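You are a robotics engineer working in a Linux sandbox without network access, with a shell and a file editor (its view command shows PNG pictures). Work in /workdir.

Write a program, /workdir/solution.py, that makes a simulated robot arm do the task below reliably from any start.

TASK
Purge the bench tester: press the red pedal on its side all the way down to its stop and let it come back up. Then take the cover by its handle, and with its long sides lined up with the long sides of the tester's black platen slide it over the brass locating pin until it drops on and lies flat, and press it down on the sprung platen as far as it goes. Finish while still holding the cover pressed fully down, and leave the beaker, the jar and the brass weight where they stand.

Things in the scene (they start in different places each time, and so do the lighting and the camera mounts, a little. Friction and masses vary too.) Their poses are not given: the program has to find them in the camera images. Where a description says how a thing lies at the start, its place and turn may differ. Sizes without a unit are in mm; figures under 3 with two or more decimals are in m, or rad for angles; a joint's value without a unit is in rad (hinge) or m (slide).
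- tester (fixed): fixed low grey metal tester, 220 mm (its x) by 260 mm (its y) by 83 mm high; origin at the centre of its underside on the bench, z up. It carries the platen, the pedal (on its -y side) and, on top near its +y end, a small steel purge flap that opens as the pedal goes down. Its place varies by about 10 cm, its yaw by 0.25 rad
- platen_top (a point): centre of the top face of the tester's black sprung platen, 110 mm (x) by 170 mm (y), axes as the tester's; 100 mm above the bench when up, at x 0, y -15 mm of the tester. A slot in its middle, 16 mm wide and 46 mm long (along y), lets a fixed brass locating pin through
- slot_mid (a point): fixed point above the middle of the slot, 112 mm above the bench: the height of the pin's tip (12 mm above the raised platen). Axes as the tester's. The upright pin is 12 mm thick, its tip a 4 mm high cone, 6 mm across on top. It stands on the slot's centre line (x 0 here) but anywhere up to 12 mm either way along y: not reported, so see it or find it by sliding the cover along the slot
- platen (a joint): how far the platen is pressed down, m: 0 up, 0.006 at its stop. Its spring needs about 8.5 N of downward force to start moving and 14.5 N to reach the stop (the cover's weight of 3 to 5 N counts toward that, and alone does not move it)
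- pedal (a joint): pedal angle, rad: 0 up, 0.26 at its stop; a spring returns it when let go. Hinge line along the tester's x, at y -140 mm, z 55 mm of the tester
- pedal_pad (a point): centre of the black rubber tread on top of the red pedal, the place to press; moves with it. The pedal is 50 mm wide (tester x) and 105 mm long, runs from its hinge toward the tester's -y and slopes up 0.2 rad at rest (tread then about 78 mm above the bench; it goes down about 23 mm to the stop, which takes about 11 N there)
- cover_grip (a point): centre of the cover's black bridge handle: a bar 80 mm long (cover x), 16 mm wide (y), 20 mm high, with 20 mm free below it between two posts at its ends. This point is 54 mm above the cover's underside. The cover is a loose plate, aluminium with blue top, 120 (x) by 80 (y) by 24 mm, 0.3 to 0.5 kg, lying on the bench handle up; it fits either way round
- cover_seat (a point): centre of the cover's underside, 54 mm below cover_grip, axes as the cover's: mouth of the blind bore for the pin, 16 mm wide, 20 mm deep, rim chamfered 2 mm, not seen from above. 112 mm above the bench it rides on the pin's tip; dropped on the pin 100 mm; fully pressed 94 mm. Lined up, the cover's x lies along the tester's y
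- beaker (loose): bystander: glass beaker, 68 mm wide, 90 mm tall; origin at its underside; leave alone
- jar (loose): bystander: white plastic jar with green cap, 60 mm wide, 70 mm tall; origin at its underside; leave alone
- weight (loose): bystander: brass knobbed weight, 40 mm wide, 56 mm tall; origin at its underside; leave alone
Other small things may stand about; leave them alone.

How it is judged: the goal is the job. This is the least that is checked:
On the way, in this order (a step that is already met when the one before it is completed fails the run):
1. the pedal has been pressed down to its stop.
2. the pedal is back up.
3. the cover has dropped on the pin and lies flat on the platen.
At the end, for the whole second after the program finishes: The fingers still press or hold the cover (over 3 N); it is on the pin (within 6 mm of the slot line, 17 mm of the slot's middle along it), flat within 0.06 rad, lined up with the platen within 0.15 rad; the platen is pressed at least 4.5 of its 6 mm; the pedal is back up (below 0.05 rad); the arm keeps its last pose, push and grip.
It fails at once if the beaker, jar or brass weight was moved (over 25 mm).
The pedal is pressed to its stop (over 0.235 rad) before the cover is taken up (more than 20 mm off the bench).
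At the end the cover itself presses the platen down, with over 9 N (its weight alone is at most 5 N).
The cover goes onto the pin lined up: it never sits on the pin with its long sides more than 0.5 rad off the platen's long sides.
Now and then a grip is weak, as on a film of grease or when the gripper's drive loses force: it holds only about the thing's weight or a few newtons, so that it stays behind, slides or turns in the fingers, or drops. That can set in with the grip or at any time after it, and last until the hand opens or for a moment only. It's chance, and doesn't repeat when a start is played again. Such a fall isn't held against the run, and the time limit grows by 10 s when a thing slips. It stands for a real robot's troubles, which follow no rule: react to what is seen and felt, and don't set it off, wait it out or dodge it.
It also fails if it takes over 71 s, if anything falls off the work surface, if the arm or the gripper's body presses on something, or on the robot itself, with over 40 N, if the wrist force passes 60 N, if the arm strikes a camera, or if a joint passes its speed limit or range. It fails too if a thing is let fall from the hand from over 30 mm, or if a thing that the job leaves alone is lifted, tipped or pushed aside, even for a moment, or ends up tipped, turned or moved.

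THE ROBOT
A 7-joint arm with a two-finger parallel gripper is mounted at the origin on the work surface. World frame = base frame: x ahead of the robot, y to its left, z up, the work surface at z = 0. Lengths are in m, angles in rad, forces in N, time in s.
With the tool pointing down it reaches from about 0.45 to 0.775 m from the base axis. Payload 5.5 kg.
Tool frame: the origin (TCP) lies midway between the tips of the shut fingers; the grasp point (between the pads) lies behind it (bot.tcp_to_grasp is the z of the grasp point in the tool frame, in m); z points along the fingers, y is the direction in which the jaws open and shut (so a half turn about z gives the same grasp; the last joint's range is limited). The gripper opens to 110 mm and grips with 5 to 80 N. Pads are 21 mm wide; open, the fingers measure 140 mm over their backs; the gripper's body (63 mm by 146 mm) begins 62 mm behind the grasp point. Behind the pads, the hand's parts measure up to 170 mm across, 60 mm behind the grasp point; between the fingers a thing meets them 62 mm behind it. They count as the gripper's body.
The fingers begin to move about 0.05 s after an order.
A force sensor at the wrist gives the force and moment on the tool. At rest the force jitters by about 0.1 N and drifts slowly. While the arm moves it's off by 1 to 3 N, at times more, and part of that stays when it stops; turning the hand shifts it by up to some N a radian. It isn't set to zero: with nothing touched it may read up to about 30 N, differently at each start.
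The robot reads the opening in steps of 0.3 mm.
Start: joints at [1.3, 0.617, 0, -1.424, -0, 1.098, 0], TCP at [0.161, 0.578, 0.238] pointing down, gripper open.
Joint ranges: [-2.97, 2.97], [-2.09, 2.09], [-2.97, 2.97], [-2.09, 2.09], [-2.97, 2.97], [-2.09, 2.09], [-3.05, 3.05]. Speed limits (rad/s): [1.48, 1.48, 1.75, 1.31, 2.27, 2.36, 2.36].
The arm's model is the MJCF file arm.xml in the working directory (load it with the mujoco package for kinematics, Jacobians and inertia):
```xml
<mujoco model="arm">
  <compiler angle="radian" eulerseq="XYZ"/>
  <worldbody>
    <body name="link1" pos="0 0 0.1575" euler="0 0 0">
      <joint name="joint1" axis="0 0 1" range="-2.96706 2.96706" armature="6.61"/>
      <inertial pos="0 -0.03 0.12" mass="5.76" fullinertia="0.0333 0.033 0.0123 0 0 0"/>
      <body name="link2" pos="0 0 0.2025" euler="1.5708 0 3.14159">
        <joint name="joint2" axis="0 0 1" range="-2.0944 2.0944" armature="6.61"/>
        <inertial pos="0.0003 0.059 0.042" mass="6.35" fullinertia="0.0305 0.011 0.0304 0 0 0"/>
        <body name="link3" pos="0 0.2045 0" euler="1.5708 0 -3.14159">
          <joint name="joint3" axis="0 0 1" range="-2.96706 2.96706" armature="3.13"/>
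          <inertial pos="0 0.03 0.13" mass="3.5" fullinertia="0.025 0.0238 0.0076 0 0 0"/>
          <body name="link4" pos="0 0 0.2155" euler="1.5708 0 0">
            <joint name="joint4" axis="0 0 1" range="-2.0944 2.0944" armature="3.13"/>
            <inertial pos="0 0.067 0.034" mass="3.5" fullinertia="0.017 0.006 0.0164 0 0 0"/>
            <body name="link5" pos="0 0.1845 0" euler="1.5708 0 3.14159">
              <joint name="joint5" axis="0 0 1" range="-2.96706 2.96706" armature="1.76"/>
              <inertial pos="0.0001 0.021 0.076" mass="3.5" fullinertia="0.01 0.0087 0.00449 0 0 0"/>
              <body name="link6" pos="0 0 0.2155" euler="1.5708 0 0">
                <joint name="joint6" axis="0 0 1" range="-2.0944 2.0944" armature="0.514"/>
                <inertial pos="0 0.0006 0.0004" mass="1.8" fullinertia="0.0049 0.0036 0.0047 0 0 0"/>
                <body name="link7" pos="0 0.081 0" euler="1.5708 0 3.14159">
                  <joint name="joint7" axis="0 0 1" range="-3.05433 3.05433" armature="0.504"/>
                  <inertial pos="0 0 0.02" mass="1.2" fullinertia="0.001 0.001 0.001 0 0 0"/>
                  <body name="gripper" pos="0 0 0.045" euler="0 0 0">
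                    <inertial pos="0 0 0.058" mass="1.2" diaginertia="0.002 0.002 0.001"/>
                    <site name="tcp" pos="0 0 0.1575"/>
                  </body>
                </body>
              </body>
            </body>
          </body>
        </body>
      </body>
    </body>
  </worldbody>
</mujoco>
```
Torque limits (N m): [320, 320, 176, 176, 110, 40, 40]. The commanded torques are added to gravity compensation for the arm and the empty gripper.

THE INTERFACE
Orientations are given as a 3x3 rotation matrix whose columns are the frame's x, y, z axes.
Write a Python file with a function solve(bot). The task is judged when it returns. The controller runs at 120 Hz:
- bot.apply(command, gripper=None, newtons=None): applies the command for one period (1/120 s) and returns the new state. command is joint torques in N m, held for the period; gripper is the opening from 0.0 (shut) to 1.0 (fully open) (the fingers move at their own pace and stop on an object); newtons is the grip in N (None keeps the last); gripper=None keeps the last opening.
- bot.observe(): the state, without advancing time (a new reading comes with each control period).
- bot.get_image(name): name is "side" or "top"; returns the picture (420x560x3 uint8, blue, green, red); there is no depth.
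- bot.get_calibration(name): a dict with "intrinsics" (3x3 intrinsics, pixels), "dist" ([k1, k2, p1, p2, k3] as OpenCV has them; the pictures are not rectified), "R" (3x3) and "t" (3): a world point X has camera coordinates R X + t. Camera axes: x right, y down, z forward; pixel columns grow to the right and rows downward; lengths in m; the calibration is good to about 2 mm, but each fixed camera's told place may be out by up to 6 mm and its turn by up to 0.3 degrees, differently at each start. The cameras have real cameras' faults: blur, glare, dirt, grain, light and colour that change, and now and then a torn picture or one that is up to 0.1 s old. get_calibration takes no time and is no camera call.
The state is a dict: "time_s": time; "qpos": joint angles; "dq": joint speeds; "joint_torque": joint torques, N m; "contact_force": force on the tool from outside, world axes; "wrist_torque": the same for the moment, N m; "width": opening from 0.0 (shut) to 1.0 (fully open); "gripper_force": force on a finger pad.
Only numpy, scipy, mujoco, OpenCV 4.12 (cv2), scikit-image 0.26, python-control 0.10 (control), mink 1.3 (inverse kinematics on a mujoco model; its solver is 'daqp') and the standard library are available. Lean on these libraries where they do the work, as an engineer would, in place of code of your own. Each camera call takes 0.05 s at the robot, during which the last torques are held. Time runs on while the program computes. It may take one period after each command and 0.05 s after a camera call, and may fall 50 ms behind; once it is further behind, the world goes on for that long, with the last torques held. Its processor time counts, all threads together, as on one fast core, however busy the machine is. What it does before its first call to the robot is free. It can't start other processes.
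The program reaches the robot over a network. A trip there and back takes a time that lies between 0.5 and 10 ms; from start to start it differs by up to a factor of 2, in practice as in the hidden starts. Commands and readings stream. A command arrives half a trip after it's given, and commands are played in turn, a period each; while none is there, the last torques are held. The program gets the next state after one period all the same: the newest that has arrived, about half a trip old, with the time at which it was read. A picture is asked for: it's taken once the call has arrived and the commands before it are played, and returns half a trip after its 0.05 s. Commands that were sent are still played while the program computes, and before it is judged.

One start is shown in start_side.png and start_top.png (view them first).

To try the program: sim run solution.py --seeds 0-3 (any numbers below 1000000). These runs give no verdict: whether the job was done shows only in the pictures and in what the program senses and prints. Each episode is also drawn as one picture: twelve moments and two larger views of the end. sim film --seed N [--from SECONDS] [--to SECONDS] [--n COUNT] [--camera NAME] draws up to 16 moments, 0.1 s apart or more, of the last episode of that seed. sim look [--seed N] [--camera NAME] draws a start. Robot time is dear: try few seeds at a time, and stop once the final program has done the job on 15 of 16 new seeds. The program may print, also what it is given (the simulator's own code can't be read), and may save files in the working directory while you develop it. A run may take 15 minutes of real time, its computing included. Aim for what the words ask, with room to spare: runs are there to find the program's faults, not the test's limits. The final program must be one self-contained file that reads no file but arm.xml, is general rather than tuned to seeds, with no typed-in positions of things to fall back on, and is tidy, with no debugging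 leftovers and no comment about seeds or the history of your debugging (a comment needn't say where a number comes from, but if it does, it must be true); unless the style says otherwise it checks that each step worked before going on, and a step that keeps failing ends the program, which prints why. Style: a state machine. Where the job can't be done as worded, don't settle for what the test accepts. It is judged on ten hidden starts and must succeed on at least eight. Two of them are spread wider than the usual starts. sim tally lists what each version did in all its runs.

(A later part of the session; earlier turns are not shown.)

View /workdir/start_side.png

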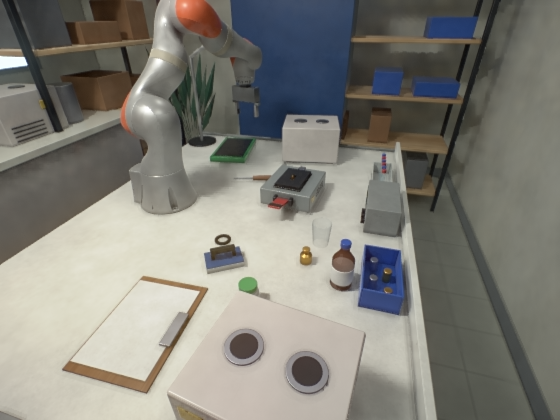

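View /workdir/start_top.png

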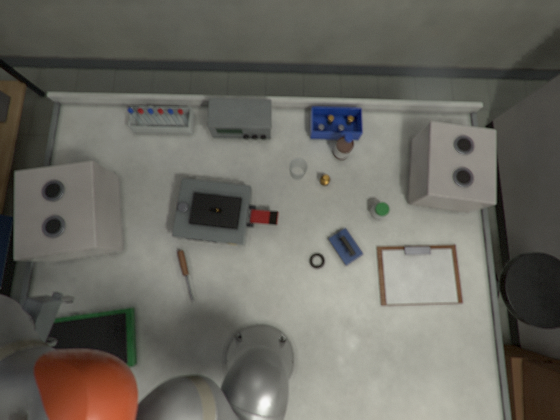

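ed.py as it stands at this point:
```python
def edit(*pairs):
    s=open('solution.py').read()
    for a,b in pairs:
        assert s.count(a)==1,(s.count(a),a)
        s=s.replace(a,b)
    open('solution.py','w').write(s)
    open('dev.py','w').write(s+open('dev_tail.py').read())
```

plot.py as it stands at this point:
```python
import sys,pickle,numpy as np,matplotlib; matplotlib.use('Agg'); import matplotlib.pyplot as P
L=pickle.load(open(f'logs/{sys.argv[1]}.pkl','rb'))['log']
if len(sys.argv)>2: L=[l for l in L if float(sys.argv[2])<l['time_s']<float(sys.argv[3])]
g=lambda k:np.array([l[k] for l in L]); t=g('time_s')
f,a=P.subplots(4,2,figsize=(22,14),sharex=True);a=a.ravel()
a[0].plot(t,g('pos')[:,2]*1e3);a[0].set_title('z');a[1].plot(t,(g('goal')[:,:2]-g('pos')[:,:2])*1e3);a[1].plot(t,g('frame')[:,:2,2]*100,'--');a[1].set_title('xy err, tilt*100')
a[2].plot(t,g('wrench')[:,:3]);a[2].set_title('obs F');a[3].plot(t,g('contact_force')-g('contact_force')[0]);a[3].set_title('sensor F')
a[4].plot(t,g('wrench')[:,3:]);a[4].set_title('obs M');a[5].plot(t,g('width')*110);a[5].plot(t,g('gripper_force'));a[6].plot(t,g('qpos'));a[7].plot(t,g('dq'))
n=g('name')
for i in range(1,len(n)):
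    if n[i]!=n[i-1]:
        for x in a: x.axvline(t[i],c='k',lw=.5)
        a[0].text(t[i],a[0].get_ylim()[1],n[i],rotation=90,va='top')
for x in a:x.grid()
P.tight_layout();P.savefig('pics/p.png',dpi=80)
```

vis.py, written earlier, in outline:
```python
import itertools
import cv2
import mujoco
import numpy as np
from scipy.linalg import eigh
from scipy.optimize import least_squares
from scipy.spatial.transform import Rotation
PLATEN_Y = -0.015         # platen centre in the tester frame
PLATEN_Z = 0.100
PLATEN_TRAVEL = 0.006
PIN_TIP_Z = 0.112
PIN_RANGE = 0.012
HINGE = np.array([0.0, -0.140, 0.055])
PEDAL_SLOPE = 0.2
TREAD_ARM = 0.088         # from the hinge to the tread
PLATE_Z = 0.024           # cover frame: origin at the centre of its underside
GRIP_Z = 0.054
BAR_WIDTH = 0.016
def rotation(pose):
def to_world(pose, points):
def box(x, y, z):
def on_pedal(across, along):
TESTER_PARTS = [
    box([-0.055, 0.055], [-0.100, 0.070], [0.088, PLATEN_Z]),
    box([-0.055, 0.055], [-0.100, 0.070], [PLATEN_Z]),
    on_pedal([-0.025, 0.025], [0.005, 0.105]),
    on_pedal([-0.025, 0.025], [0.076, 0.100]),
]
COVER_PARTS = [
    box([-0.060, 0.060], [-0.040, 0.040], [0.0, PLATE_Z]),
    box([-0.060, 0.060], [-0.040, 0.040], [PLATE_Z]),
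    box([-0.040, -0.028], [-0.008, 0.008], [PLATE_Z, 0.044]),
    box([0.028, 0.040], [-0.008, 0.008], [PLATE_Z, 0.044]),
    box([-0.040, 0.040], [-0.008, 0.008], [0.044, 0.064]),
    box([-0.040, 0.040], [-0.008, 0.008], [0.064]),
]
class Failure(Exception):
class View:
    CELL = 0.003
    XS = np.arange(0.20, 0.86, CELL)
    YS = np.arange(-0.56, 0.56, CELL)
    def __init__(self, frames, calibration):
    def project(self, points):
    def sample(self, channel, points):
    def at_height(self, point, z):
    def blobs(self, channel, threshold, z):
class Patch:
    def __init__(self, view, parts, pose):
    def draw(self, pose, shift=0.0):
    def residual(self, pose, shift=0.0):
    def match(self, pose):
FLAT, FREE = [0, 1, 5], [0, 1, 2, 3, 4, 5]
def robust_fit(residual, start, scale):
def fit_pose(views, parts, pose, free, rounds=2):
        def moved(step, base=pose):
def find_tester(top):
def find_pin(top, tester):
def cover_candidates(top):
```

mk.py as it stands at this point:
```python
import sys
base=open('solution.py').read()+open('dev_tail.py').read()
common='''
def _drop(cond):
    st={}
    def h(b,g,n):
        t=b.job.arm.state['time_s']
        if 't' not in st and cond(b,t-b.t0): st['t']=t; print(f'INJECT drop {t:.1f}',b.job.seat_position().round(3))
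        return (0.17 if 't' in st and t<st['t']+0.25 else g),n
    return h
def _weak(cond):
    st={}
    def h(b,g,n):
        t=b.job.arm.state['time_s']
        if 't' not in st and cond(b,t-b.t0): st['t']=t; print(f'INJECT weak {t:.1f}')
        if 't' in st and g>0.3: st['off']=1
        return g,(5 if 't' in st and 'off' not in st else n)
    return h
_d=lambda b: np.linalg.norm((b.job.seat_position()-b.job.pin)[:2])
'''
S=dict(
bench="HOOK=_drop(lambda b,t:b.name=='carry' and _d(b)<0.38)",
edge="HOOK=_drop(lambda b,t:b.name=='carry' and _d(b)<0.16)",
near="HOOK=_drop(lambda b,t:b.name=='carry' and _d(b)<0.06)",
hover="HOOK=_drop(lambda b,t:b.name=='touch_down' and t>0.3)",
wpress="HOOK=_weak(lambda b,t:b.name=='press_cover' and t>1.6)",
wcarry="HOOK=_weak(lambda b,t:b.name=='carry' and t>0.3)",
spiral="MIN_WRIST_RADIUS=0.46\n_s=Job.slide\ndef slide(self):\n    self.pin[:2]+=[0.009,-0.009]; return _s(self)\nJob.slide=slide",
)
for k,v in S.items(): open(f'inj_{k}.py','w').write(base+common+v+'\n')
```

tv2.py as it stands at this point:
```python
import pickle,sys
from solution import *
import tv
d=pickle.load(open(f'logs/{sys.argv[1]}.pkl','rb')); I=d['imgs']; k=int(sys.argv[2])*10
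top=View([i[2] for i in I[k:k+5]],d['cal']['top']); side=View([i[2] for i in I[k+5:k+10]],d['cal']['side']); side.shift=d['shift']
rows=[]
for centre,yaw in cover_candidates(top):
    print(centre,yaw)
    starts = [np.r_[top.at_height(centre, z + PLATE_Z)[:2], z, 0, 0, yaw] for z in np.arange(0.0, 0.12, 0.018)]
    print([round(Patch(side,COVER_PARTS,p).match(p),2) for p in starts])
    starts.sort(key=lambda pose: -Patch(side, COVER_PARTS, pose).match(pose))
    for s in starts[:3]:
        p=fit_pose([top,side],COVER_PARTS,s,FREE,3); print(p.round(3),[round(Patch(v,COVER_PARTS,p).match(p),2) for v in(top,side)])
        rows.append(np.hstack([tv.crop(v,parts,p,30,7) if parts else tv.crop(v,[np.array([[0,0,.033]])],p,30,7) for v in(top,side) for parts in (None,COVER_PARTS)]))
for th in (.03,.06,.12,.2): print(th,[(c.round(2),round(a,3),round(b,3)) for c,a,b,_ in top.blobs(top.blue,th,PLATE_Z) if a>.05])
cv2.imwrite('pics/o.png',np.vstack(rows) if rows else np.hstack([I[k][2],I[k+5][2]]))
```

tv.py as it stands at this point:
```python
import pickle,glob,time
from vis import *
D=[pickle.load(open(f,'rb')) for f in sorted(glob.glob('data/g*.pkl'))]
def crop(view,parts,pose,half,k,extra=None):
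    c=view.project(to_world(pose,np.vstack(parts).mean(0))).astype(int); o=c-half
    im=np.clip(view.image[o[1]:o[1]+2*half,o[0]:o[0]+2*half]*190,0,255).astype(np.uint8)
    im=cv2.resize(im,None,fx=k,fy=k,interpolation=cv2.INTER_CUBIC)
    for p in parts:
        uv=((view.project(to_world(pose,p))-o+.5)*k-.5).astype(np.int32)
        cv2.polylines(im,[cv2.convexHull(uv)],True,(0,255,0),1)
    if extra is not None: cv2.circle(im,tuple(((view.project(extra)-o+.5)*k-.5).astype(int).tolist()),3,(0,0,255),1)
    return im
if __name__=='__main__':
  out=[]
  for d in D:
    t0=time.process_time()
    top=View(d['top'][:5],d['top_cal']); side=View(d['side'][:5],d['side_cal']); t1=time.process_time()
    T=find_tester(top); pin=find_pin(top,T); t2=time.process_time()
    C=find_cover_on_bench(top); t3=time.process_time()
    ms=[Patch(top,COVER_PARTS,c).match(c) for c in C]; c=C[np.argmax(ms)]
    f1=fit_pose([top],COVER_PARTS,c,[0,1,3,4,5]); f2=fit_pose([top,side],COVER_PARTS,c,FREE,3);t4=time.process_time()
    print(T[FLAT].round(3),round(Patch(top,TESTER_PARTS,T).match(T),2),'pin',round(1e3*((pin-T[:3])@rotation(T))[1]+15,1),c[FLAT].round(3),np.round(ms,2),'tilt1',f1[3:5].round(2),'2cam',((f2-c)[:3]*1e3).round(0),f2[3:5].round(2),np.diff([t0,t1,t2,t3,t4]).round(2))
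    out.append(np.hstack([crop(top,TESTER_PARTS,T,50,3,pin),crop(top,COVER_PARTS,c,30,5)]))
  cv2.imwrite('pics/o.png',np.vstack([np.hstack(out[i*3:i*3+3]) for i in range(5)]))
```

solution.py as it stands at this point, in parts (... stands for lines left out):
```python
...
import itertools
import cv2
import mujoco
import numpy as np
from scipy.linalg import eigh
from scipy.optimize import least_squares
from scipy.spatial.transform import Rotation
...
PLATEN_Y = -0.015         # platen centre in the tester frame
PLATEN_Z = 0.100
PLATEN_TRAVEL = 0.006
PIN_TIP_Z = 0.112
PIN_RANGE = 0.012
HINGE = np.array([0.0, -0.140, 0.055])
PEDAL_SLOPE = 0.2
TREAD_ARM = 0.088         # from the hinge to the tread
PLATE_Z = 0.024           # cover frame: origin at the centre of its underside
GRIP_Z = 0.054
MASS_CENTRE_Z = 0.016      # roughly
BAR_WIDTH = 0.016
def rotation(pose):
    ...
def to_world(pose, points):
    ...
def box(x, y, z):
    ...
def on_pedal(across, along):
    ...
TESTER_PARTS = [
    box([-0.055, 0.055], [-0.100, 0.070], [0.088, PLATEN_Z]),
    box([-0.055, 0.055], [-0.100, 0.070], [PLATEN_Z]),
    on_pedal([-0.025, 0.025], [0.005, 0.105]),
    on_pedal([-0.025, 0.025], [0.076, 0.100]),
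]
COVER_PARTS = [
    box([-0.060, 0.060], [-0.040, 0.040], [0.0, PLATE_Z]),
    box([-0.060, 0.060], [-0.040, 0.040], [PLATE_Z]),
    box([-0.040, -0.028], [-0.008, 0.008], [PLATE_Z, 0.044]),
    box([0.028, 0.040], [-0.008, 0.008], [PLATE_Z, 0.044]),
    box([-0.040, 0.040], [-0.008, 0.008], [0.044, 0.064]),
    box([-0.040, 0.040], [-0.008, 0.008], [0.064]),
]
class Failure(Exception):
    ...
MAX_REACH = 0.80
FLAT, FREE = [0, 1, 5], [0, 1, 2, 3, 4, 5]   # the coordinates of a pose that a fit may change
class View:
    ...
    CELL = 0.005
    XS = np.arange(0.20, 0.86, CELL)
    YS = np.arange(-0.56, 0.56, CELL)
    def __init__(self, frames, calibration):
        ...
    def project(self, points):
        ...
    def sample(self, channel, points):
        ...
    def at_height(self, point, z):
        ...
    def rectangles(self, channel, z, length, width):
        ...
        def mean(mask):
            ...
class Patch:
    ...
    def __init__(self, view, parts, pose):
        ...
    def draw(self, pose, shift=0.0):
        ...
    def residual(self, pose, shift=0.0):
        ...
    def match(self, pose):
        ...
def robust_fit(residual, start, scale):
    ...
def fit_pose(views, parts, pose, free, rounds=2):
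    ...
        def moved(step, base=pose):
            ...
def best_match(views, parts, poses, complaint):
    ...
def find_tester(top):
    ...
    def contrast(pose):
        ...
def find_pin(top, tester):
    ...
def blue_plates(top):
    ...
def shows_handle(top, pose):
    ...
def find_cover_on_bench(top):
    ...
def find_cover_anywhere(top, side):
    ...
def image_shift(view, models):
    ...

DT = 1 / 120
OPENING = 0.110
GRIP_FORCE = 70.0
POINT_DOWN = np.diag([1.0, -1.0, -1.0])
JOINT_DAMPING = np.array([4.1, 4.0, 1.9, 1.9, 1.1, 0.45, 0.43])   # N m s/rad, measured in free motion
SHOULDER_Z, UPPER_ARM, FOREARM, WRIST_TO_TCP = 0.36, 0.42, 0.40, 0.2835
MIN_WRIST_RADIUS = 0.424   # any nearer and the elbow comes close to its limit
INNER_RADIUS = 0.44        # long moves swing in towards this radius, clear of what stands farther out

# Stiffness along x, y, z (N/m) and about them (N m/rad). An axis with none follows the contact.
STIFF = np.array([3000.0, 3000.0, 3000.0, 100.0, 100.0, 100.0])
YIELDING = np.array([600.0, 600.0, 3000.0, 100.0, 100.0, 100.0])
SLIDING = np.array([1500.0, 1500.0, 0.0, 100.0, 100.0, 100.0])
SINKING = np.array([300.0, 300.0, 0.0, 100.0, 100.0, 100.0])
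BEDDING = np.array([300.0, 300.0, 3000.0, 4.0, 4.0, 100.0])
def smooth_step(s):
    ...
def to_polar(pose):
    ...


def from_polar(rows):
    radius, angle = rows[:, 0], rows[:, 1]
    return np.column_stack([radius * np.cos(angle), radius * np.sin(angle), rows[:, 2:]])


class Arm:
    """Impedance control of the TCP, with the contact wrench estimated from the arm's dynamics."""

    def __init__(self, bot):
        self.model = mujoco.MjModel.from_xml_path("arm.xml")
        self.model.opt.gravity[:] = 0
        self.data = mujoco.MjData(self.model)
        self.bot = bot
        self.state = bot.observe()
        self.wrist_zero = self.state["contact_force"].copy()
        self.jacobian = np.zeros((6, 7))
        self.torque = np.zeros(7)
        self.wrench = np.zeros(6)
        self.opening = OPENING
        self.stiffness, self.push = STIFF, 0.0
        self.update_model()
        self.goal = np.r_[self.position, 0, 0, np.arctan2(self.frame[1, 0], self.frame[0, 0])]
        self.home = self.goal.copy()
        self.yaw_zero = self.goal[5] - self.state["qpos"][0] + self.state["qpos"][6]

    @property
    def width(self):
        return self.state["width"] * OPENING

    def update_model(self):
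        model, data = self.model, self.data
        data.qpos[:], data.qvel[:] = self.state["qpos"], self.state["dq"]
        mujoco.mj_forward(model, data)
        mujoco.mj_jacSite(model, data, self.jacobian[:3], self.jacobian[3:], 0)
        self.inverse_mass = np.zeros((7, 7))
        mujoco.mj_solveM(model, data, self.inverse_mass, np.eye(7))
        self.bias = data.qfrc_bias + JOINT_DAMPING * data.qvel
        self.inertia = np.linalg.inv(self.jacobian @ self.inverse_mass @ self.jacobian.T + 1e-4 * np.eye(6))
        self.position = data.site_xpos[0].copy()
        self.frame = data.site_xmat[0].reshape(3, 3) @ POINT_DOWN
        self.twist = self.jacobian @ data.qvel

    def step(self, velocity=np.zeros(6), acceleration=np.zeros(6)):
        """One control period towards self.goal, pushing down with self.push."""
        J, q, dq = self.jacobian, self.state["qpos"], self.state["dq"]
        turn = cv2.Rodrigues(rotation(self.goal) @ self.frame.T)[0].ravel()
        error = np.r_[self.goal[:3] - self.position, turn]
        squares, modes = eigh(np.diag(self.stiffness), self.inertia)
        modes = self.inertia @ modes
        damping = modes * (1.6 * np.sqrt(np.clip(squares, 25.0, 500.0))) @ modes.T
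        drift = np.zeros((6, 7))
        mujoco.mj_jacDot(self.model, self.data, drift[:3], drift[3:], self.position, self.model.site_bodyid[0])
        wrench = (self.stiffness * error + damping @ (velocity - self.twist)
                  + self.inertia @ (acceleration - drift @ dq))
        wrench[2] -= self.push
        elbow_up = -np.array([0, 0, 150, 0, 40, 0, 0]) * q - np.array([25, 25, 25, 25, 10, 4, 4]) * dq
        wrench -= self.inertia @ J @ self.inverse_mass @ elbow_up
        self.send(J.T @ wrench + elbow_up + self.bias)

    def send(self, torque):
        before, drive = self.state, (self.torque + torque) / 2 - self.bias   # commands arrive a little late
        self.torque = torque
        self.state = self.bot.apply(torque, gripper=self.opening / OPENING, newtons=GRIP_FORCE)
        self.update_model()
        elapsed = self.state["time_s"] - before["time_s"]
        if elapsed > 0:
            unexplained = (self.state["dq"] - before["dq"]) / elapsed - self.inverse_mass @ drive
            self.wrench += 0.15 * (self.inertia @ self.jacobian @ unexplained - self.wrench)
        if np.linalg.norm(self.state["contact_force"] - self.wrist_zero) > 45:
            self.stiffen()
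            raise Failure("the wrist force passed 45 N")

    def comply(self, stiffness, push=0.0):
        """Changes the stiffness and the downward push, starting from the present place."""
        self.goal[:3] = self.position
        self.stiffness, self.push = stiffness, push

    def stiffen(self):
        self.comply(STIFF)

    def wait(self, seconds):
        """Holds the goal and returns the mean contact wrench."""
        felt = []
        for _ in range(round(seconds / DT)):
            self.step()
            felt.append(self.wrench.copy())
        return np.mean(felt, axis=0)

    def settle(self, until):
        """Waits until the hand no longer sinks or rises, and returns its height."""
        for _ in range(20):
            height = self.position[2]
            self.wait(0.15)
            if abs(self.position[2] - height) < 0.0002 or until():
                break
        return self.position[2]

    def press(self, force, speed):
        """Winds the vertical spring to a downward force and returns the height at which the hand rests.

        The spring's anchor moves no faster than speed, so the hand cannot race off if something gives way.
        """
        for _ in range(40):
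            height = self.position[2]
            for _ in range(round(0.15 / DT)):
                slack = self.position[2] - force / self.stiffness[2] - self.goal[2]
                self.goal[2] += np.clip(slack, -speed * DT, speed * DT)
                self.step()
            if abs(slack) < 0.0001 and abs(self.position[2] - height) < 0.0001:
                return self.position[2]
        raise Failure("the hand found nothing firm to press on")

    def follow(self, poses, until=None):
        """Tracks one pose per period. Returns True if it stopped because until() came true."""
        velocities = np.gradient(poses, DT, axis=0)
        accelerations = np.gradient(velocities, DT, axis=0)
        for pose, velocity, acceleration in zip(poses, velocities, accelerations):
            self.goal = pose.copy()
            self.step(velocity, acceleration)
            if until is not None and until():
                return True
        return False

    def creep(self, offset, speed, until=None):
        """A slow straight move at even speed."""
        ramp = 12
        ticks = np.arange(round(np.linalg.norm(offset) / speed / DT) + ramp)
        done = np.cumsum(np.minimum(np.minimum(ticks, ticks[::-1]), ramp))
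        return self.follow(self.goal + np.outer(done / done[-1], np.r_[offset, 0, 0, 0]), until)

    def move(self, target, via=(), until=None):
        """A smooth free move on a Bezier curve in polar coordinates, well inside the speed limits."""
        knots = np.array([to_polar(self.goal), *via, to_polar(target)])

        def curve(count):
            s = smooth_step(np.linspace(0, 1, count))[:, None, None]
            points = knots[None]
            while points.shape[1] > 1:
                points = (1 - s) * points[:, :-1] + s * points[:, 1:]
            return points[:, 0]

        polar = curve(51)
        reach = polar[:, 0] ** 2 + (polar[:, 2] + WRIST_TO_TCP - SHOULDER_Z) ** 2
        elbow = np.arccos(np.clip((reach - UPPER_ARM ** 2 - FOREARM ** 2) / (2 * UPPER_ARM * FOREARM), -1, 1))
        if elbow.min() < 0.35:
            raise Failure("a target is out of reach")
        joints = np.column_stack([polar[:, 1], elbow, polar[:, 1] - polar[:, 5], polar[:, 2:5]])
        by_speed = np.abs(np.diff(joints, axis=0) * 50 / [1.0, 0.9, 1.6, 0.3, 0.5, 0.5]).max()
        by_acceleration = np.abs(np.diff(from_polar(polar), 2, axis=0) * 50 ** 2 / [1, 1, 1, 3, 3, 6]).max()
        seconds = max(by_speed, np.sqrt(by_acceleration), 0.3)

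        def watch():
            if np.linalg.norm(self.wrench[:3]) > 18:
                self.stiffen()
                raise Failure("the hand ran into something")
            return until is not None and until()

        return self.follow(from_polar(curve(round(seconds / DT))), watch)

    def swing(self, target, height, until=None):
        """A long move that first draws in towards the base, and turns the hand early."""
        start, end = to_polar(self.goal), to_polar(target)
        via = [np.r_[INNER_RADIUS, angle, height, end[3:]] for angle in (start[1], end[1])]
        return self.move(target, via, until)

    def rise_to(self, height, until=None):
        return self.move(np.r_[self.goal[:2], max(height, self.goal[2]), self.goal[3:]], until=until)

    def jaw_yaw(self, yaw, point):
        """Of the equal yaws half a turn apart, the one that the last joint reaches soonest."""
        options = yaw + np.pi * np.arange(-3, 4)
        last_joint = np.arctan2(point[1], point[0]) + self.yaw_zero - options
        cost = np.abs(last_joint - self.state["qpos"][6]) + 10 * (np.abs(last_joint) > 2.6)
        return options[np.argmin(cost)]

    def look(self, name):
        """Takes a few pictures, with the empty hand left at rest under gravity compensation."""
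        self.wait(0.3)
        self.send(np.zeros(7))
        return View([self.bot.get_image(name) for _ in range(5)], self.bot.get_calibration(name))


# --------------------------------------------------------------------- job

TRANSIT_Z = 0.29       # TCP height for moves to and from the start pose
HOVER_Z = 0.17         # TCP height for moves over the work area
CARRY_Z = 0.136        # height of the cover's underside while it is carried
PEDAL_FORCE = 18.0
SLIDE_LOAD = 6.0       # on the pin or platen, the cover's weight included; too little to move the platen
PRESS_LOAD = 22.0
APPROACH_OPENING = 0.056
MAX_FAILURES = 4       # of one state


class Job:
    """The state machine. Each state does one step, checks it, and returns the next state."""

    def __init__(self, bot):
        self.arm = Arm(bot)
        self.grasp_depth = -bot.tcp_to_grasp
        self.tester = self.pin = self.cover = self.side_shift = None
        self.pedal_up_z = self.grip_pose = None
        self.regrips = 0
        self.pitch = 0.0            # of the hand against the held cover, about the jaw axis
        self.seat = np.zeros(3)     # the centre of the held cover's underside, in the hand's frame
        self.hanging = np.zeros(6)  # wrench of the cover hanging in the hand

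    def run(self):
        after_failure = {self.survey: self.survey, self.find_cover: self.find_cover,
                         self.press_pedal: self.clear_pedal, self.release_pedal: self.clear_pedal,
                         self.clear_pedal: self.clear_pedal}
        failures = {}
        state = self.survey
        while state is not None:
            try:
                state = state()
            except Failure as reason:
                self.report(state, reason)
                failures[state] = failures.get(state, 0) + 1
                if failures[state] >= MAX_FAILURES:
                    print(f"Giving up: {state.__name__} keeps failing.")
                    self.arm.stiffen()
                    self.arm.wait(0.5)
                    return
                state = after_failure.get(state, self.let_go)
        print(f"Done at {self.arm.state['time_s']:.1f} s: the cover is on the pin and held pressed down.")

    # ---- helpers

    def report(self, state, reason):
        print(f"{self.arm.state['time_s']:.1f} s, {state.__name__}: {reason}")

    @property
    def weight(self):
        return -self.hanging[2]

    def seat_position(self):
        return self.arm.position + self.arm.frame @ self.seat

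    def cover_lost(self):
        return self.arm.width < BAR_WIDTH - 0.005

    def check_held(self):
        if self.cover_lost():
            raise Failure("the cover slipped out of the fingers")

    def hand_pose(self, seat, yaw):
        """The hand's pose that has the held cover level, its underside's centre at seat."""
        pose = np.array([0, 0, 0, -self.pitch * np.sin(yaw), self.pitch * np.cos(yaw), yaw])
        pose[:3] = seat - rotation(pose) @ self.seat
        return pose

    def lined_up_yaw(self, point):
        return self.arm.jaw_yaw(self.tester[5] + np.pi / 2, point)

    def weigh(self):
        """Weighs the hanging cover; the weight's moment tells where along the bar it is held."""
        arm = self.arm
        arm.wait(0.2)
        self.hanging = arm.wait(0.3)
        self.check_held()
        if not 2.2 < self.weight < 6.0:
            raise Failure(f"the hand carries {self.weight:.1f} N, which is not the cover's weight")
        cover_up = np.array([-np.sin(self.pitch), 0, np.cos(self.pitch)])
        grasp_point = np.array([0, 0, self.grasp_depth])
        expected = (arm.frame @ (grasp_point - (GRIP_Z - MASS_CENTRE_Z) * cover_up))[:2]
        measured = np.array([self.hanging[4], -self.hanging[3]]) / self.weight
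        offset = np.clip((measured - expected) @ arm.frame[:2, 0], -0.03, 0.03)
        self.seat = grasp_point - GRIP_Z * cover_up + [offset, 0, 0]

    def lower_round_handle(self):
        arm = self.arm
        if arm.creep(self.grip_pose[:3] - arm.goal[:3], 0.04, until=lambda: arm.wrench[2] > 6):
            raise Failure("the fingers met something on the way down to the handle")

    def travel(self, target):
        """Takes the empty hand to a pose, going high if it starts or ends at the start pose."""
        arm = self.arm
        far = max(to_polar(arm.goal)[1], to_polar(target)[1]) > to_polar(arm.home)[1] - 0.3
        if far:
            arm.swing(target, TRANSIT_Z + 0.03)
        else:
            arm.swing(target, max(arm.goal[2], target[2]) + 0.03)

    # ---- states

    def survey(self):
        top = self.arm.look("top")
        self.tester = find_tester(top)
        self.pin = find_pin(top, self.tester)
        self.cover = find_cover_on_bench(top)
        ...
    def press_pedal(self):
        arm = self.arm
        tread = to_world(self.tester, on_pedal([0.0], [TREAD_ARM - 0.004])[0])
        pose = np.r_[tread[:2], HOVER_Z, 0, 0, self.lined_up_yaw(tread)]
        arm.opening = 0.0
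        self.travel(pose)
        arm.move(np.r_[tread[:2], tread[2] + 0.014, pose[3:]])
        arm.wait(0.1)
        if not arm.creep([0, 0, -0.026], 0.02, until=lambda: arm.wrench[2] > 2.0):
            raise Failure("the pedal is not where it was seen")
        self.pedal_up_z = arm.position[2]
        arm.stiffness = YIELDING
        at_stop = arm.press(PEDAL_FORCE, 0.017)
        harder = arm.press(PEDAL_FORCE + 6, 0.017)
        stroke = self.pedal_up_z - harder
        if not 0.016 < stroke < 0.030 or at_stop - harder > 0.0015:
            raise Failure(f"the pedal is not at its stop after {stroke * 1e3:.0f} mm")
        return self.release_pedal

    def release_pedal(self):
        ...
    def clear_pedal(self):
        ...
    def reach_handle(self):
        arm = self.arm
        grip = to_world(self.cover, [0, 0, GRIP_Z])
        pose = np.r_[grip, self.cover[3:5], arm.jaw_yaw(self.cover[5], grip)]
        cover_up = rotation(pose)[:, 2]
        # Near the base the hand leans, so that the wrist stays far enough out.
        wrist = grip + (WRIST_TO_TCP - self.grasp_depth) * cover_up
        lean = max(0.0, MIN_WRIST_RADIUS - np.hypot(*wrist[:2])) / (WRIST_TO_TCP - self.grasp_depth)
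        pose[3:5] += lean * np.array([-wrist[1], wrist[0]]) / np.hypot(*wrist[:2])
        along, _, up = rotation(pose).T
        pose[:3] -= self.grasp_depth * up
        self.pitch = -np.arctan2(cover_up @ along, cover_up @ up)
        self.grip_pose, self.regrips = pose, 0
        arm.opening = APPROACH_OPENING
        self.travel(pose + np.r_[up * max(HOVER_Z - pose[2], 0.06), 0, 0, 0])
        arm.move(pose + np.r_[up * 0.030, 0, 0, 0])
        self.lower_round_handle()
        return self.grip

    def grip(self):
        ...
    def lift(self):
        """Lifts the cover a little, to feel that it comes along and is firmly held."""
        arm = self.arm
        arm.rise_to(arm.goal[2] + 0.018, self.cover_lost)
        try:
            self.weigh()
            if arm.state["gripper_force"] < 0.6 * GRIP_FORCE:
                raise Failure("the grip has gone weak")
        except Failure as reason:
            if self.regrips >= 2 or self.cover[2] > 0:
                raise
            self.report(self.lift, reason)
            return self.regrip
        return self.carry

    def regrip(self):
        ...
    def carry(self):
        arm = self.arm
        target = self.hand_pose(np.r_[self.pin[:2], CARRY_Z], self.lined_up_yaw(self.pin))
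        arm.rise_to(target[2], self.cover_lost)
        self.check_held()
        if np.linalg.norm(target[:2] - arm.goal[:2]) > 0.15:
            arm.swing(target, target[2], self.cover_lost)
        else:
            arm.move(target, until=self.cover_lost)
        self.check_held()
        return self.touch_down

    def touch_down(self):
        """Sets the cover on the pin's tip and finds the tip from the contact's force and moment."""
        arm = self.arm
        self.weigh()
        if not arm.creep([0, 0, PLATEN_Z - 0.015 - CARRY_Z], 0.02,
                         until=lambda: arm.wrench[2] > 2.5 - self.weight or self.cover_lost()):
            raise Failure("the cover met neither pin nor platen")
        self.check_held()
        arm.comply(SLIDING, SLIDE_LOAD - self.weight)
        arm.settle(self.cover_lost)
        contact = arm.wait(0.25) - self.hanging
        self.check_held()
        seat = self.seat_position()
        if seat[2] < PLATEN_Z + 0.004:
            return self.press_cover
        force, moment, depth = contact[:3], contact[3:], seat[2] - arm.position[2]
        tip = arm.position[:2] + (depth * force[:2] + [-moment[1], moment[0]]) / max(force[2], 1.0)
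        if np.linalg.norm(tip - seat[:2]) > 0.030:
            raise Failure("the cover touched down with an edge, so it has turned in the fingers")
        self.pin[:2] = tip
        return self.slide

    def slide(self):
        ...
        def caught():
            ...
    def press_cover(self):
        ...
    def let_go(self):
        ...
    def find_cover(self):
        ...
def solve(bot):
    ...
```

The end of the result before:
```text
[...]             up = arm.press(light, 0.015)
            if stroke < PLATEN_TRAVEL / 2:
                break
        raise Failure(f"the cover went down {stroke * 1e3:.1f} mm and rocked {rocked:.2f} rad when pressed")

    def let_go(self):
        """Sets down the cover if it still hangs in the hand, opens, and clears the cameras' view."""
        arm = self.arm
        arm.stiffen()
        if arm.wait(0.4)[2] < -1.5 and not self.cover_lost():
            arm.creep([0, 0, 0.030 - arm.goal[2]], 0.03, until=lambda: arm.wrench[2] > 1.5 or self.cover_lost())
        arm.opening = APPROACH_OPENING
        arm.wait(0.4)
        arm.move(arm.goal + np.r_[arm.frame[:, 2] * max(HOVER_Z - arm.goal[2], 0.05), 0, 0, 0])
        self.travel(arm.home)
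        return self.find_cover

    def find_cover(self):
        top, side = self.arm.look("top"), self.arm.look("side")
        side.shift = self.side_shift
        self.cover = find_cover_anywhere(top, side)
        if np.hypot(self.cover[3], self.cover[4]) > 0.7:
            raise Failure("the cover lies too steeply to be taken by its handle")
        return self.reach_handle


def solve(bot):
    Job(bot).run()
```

```bash
cd /workdir; python - <<'E'
from ed import edit
s=open('solution.py').read()
def between(a,b): i=s.index(a); return s[i:s.index(b,i)]
edit(
(between("        polar = curve(51)","        seconds = max("),'''        path = from_polar(curve(51))
        tilts = Rotation.from_rotvec(np.column_stack([path[:, 3:5], np.zeros(len(path))]))
        wrist = path[:, :3] + tilts.apply([0, 0, WRIST_TO_TCP]) - [0, 0, SHOULDER_Z]
        cosine = ((wrist ** 2).sum(1) - UPPER_ARM ** 2 - FOREARM ** 2) / (2 * UPPER_ARM * FOREARM)
        elbow, base = np.arccos(np.clip(cosine, -1, 1)), np.arctan2(wrist[:, 1], wrist[:, 0])
        if elbow.min() < 0.35 or elbow.max() > 2.08:
            raise Failure("a target is out of reach")
        limited = np.column_stack([base, elbow, base - path[:, 5], path[:, 2:5]])
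        by_speed = np.abs(np.diff(limited, axis=0) * 50 / [1.0, 0.9, 1.6, 0.3, 0.5, 0.5]).max()
        by_acceleration = np.abs(np.diff(path, 2, axis=0) * 50 ** 2 / [1, 1, 1, 3, 3, 6]).max()
'''),
("height, end[3:]] for angle","height, 0, 0, end[5]] for angle"),
("class Arm:",'''def leaned(pose):
    """The pose, leaning outward if the wrist would come too near the base there or on the way to it."""
    up = rotation(pose)[:, 2]
    wrist = min((pose[:2] + (WRIST_TO_TCP + back) * up[:2] for back in (0.0, 0.06)), key=np.linalg.norm)
    radius = np.linalg.norm(wrist)
    lean = max(0.0, MIN_WRIST_RADIUS - radius) / WRIST_TO_TCP
    return pose + np.r_[0, 0, 0, -lean * wrist[1] / radius, lean * wrist[0] / radius, 0]


class Arm:'''),
("        pose = np.r_[tread[:2], HOVER_Z, 0, 0, self.lined_up_yaw(tread)]","        pose = leaned(np.r_[tread[:2], HOVER_Z, 0, 0, self.lined_up_yaw(tread)])"),
(between("        cover_up = rotation(pose)[:, 2]\n        # Near","        along, _, up"),"        cover_up = rotation(pose)[:, 2]\n        pose = leaned(pose)\n"),
("np.r_[up * 0.030, 0, 0, 0]","np.r_[up * 0.045, 0, 0, 0]"),
("MIN_WRIST_RADIUS = 0.424 ","MIN_WRIST_RADIUS = 0.427 "),
(between("        try:\n            self.weigh()","        return self.carry"),"        self.weigh()\n        self.check_firm()\n"),
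('''        arm = self.arm
        self.regrips += 1
''','''        arm = self.arm
        if self.cover[2] > 0 or self.regrips >= 2:
            return self.let_go
        self.regrips += 1
'''),
("self.clear_pedal: self.clear_pedal}","self.clear_pedal: self.clear_pedal, self.lift: self.regrip}"),
("    def hand_pose(",'''    def check_firm(self):
        self.check_held()
        if self.arm.state["gripper_force"] < 0.6 * GRIP_FORCE:
            raise Failure("the grip has gone weak")

    def hand_pose('''),
("        arm.rise_to(target[2], self.cover_lost)\n        self.check_held()","        arm.rise_to(target[2], self.cover_lost)\n        self.check_firm()"),
(between("    def report(self","    @property\n    def weight"),""),
("                self.report(state, reason)\n","""                print(f"{self.arm.state['time_s']:.1f} s, {state.__name__}: {reason}")\n"""),
("MAX_FAILURES = 4 ","MAX_FAILURES = 5 "),
(between("        far = max(to_polar","\n    # ---- states"),'''        far = max(to_polar(arm.goal)[1], to_polar(target)[1]) > to_polar(arm.home)[1] - 0.3
        arm.swing(target, TRANSIT_Z if far else max(arm.goal[2], target[2]) + 0.03)
'''),
("TRANSIT_Z = 0.29       # TCP height for moves to and from the start pose","TRANSIT_Z = 0.32       # moves to and from the start pose arch up towards this TCP height"),
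)
E
sed -i 's/spiral="MIN_WRIST_RADIUS=0.46/spiral="MIN_WRIST_RADIUS=0.48/' mk.py; python mk.py
for p in spiral:6 edge:7 hover:9; do sim run inj_${p%:*}.py --seeds ${p#*:} | grep -v "1 run"; done
```

```text
seed 6: ran (35.63 s, 1.34 s of it while the program computed)
  peaks (forces smoothed over 0.04 s; joint_speed as a share of its limit): {'wrist_N': 26.27, 'joint_speed': 0.67}
  printed:
    tester [ 0.476  0.253 -0.061] cover [ 0.449 -0.232  0.159] shift [1.6 0.8]
    pedal up 79.8 stop 56.2
    hand-seen [-0.1  0.2 -0. ]
    18.3 s, lift: the hand carries 1.4 N, which is not the cover's weight
    hand-seen [-0.1  0.2 -0. ]
    22.2 weight 3.67 seat [ -0.    0.  -41.5] pitch -0.00 width 15.6
    27.8 touch z 111.8 felt pin-seen [2.6 7.5]
    34.2 final seat z 93.9 seat-seen [2.  4.9] seat-felt [-9.6  6.4] tilt [-0.001 -0.   ] gf 70.0
    Done at 34.2 s: the cover is on the pin and held pressed down.
    log 07318999
seed 6 drawn, picture: /workdir/pics/film_37_6.png
seed 7: ran (60.87 s, 3.27 s of it while the program computed)
  peaks (forces smoothed over 0.04 s; joint_speed as a share of its limit): {'wrist_N': 26.66, 'joint_speed': 0.7}
  printed:
    tester [ 0.564  0.291 -0.116] cover [ 0.529 -0.261  1.996] shift [-0.1  0.5]
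    pedal up 79.5 stop 55.8
    hand-seen [ 1.2  0.6 -0. ]
    17.9 weight 3.60 seat [  0.6   0.  -41.5] pitch -0.00 width 15.6
    INJECT drop 20.3 [0.492 0.143 0.135]
    20.7 s, carry: the cover slipped out of the fingers
    25.3 cover [ 0.492  0.2    0.099  0.007 -0.337  1.614]
    hand-seen [-0.9 -0.5 -0.1]
    33.3 weight 3.60 seat [ -3.7   0.  -41.5] pitch -0.03 width 15.8
    37.7 s, touch_down: the cover touched down with an edge, so it has turned in the fingers
    42.2 cover [ 0.565  0.284  0.101  0.014 -0.019  1.452]
    hand-seen [ 3.1 -0.4  0.3]
    50.3 weight 3.61 seat [ -3.    0.  -41.5] pitch -0.00 width 15.6
    52.9 touch z 112.9 felt pin-seen [8.3 1.9]
    59.4 final seat z 85.2 seat-seen [4.5 0.3] seat-felt [-3.8 -1.6] tilt [-0.003 -0.002] gf 70.0
    Done at 59.4 s: the cover is on the pin and held pressed down.
    log 10256196
seed 7 drawn, picture: /workdir/pics/film_38_7.png
seed 9: ran (45.01 s, 2.33 s of it while the program computed)
  peaks (forces smoothed over 0.04 s; joint_speed as a share of its limit): {'wrist_N': 26.4, 'joint_speed': 0.69}
  printed:
    tester [0.559 0.257 0.145] cover [ 0.481 -0.318  0.324] shift [-2.7  0.1]
    pedal up 79.0 stop 56.1
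    hand-seen [ 0.1 -0.4  0. ]
    18.4 weight 3.80 seat [ -6.9   0.  -41.5] pitch -0.00 width 15.6
    INJECT drop 22.4 [0.56  0.252 0.135]
    23.1 s, touch_down: the cover slipped out of the fingers
    29.5 cover [ 0.567  0.255  0.111 -0.022  0.223  1.704]
    hand-seen [-4.4 -0.6  1.1]
    37.8 weight 3.78 seat [  0.5   0.  -41.5] pitch 0.00 width 15.6
    41.8 touch z 102.5 felt pin-seen [0. 0.]
    43.5 final seat z 95.9 seat-seen [-3.  -1.2] seat-felt [-3.  -1.2] tilt [-0.008 -0.007] gf 70.0
    Done at 43.5 s: the cover is on the pin and held pressed down.
    log 03006738
seed 9 drawn, picture: /workdir/pics/film_39_9.png
```

```bash
cd /workdir; python plot.py 10256196 29 60; sed -i 's/in cover_candidates(top)/in blue_plates(top)[:1]/; /^for th in/d' tv2.py; sed -i 's/^from vis import/from solution import/' tv.py; python tv2.py 10256196 1
```

View /workdir/pics/p.png

View /workdir/pics/o.png

```text
[0.5   0.225 0.024] 1.5707963267948966
[np.float64(0.36), np.float64(0.17), np.float64(-0.11), np.float64(0.17), np.float64(0.48), np.float64(0.62), np.float64(0.61)]
[ 0.492  0.2    0.099  0.007 -0.337  1.614] [np.float64(0.95), np.float64(0.9)]
[ 0.492  0.2    0.099  0.007 -0.337  1.614] [np.float64(0.95), np.float64(0.9)]
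[ 0.496  0.209  0.066  0.053 -0.332  1.598] [np.float64(0.95), np.float64(0.53)]
```

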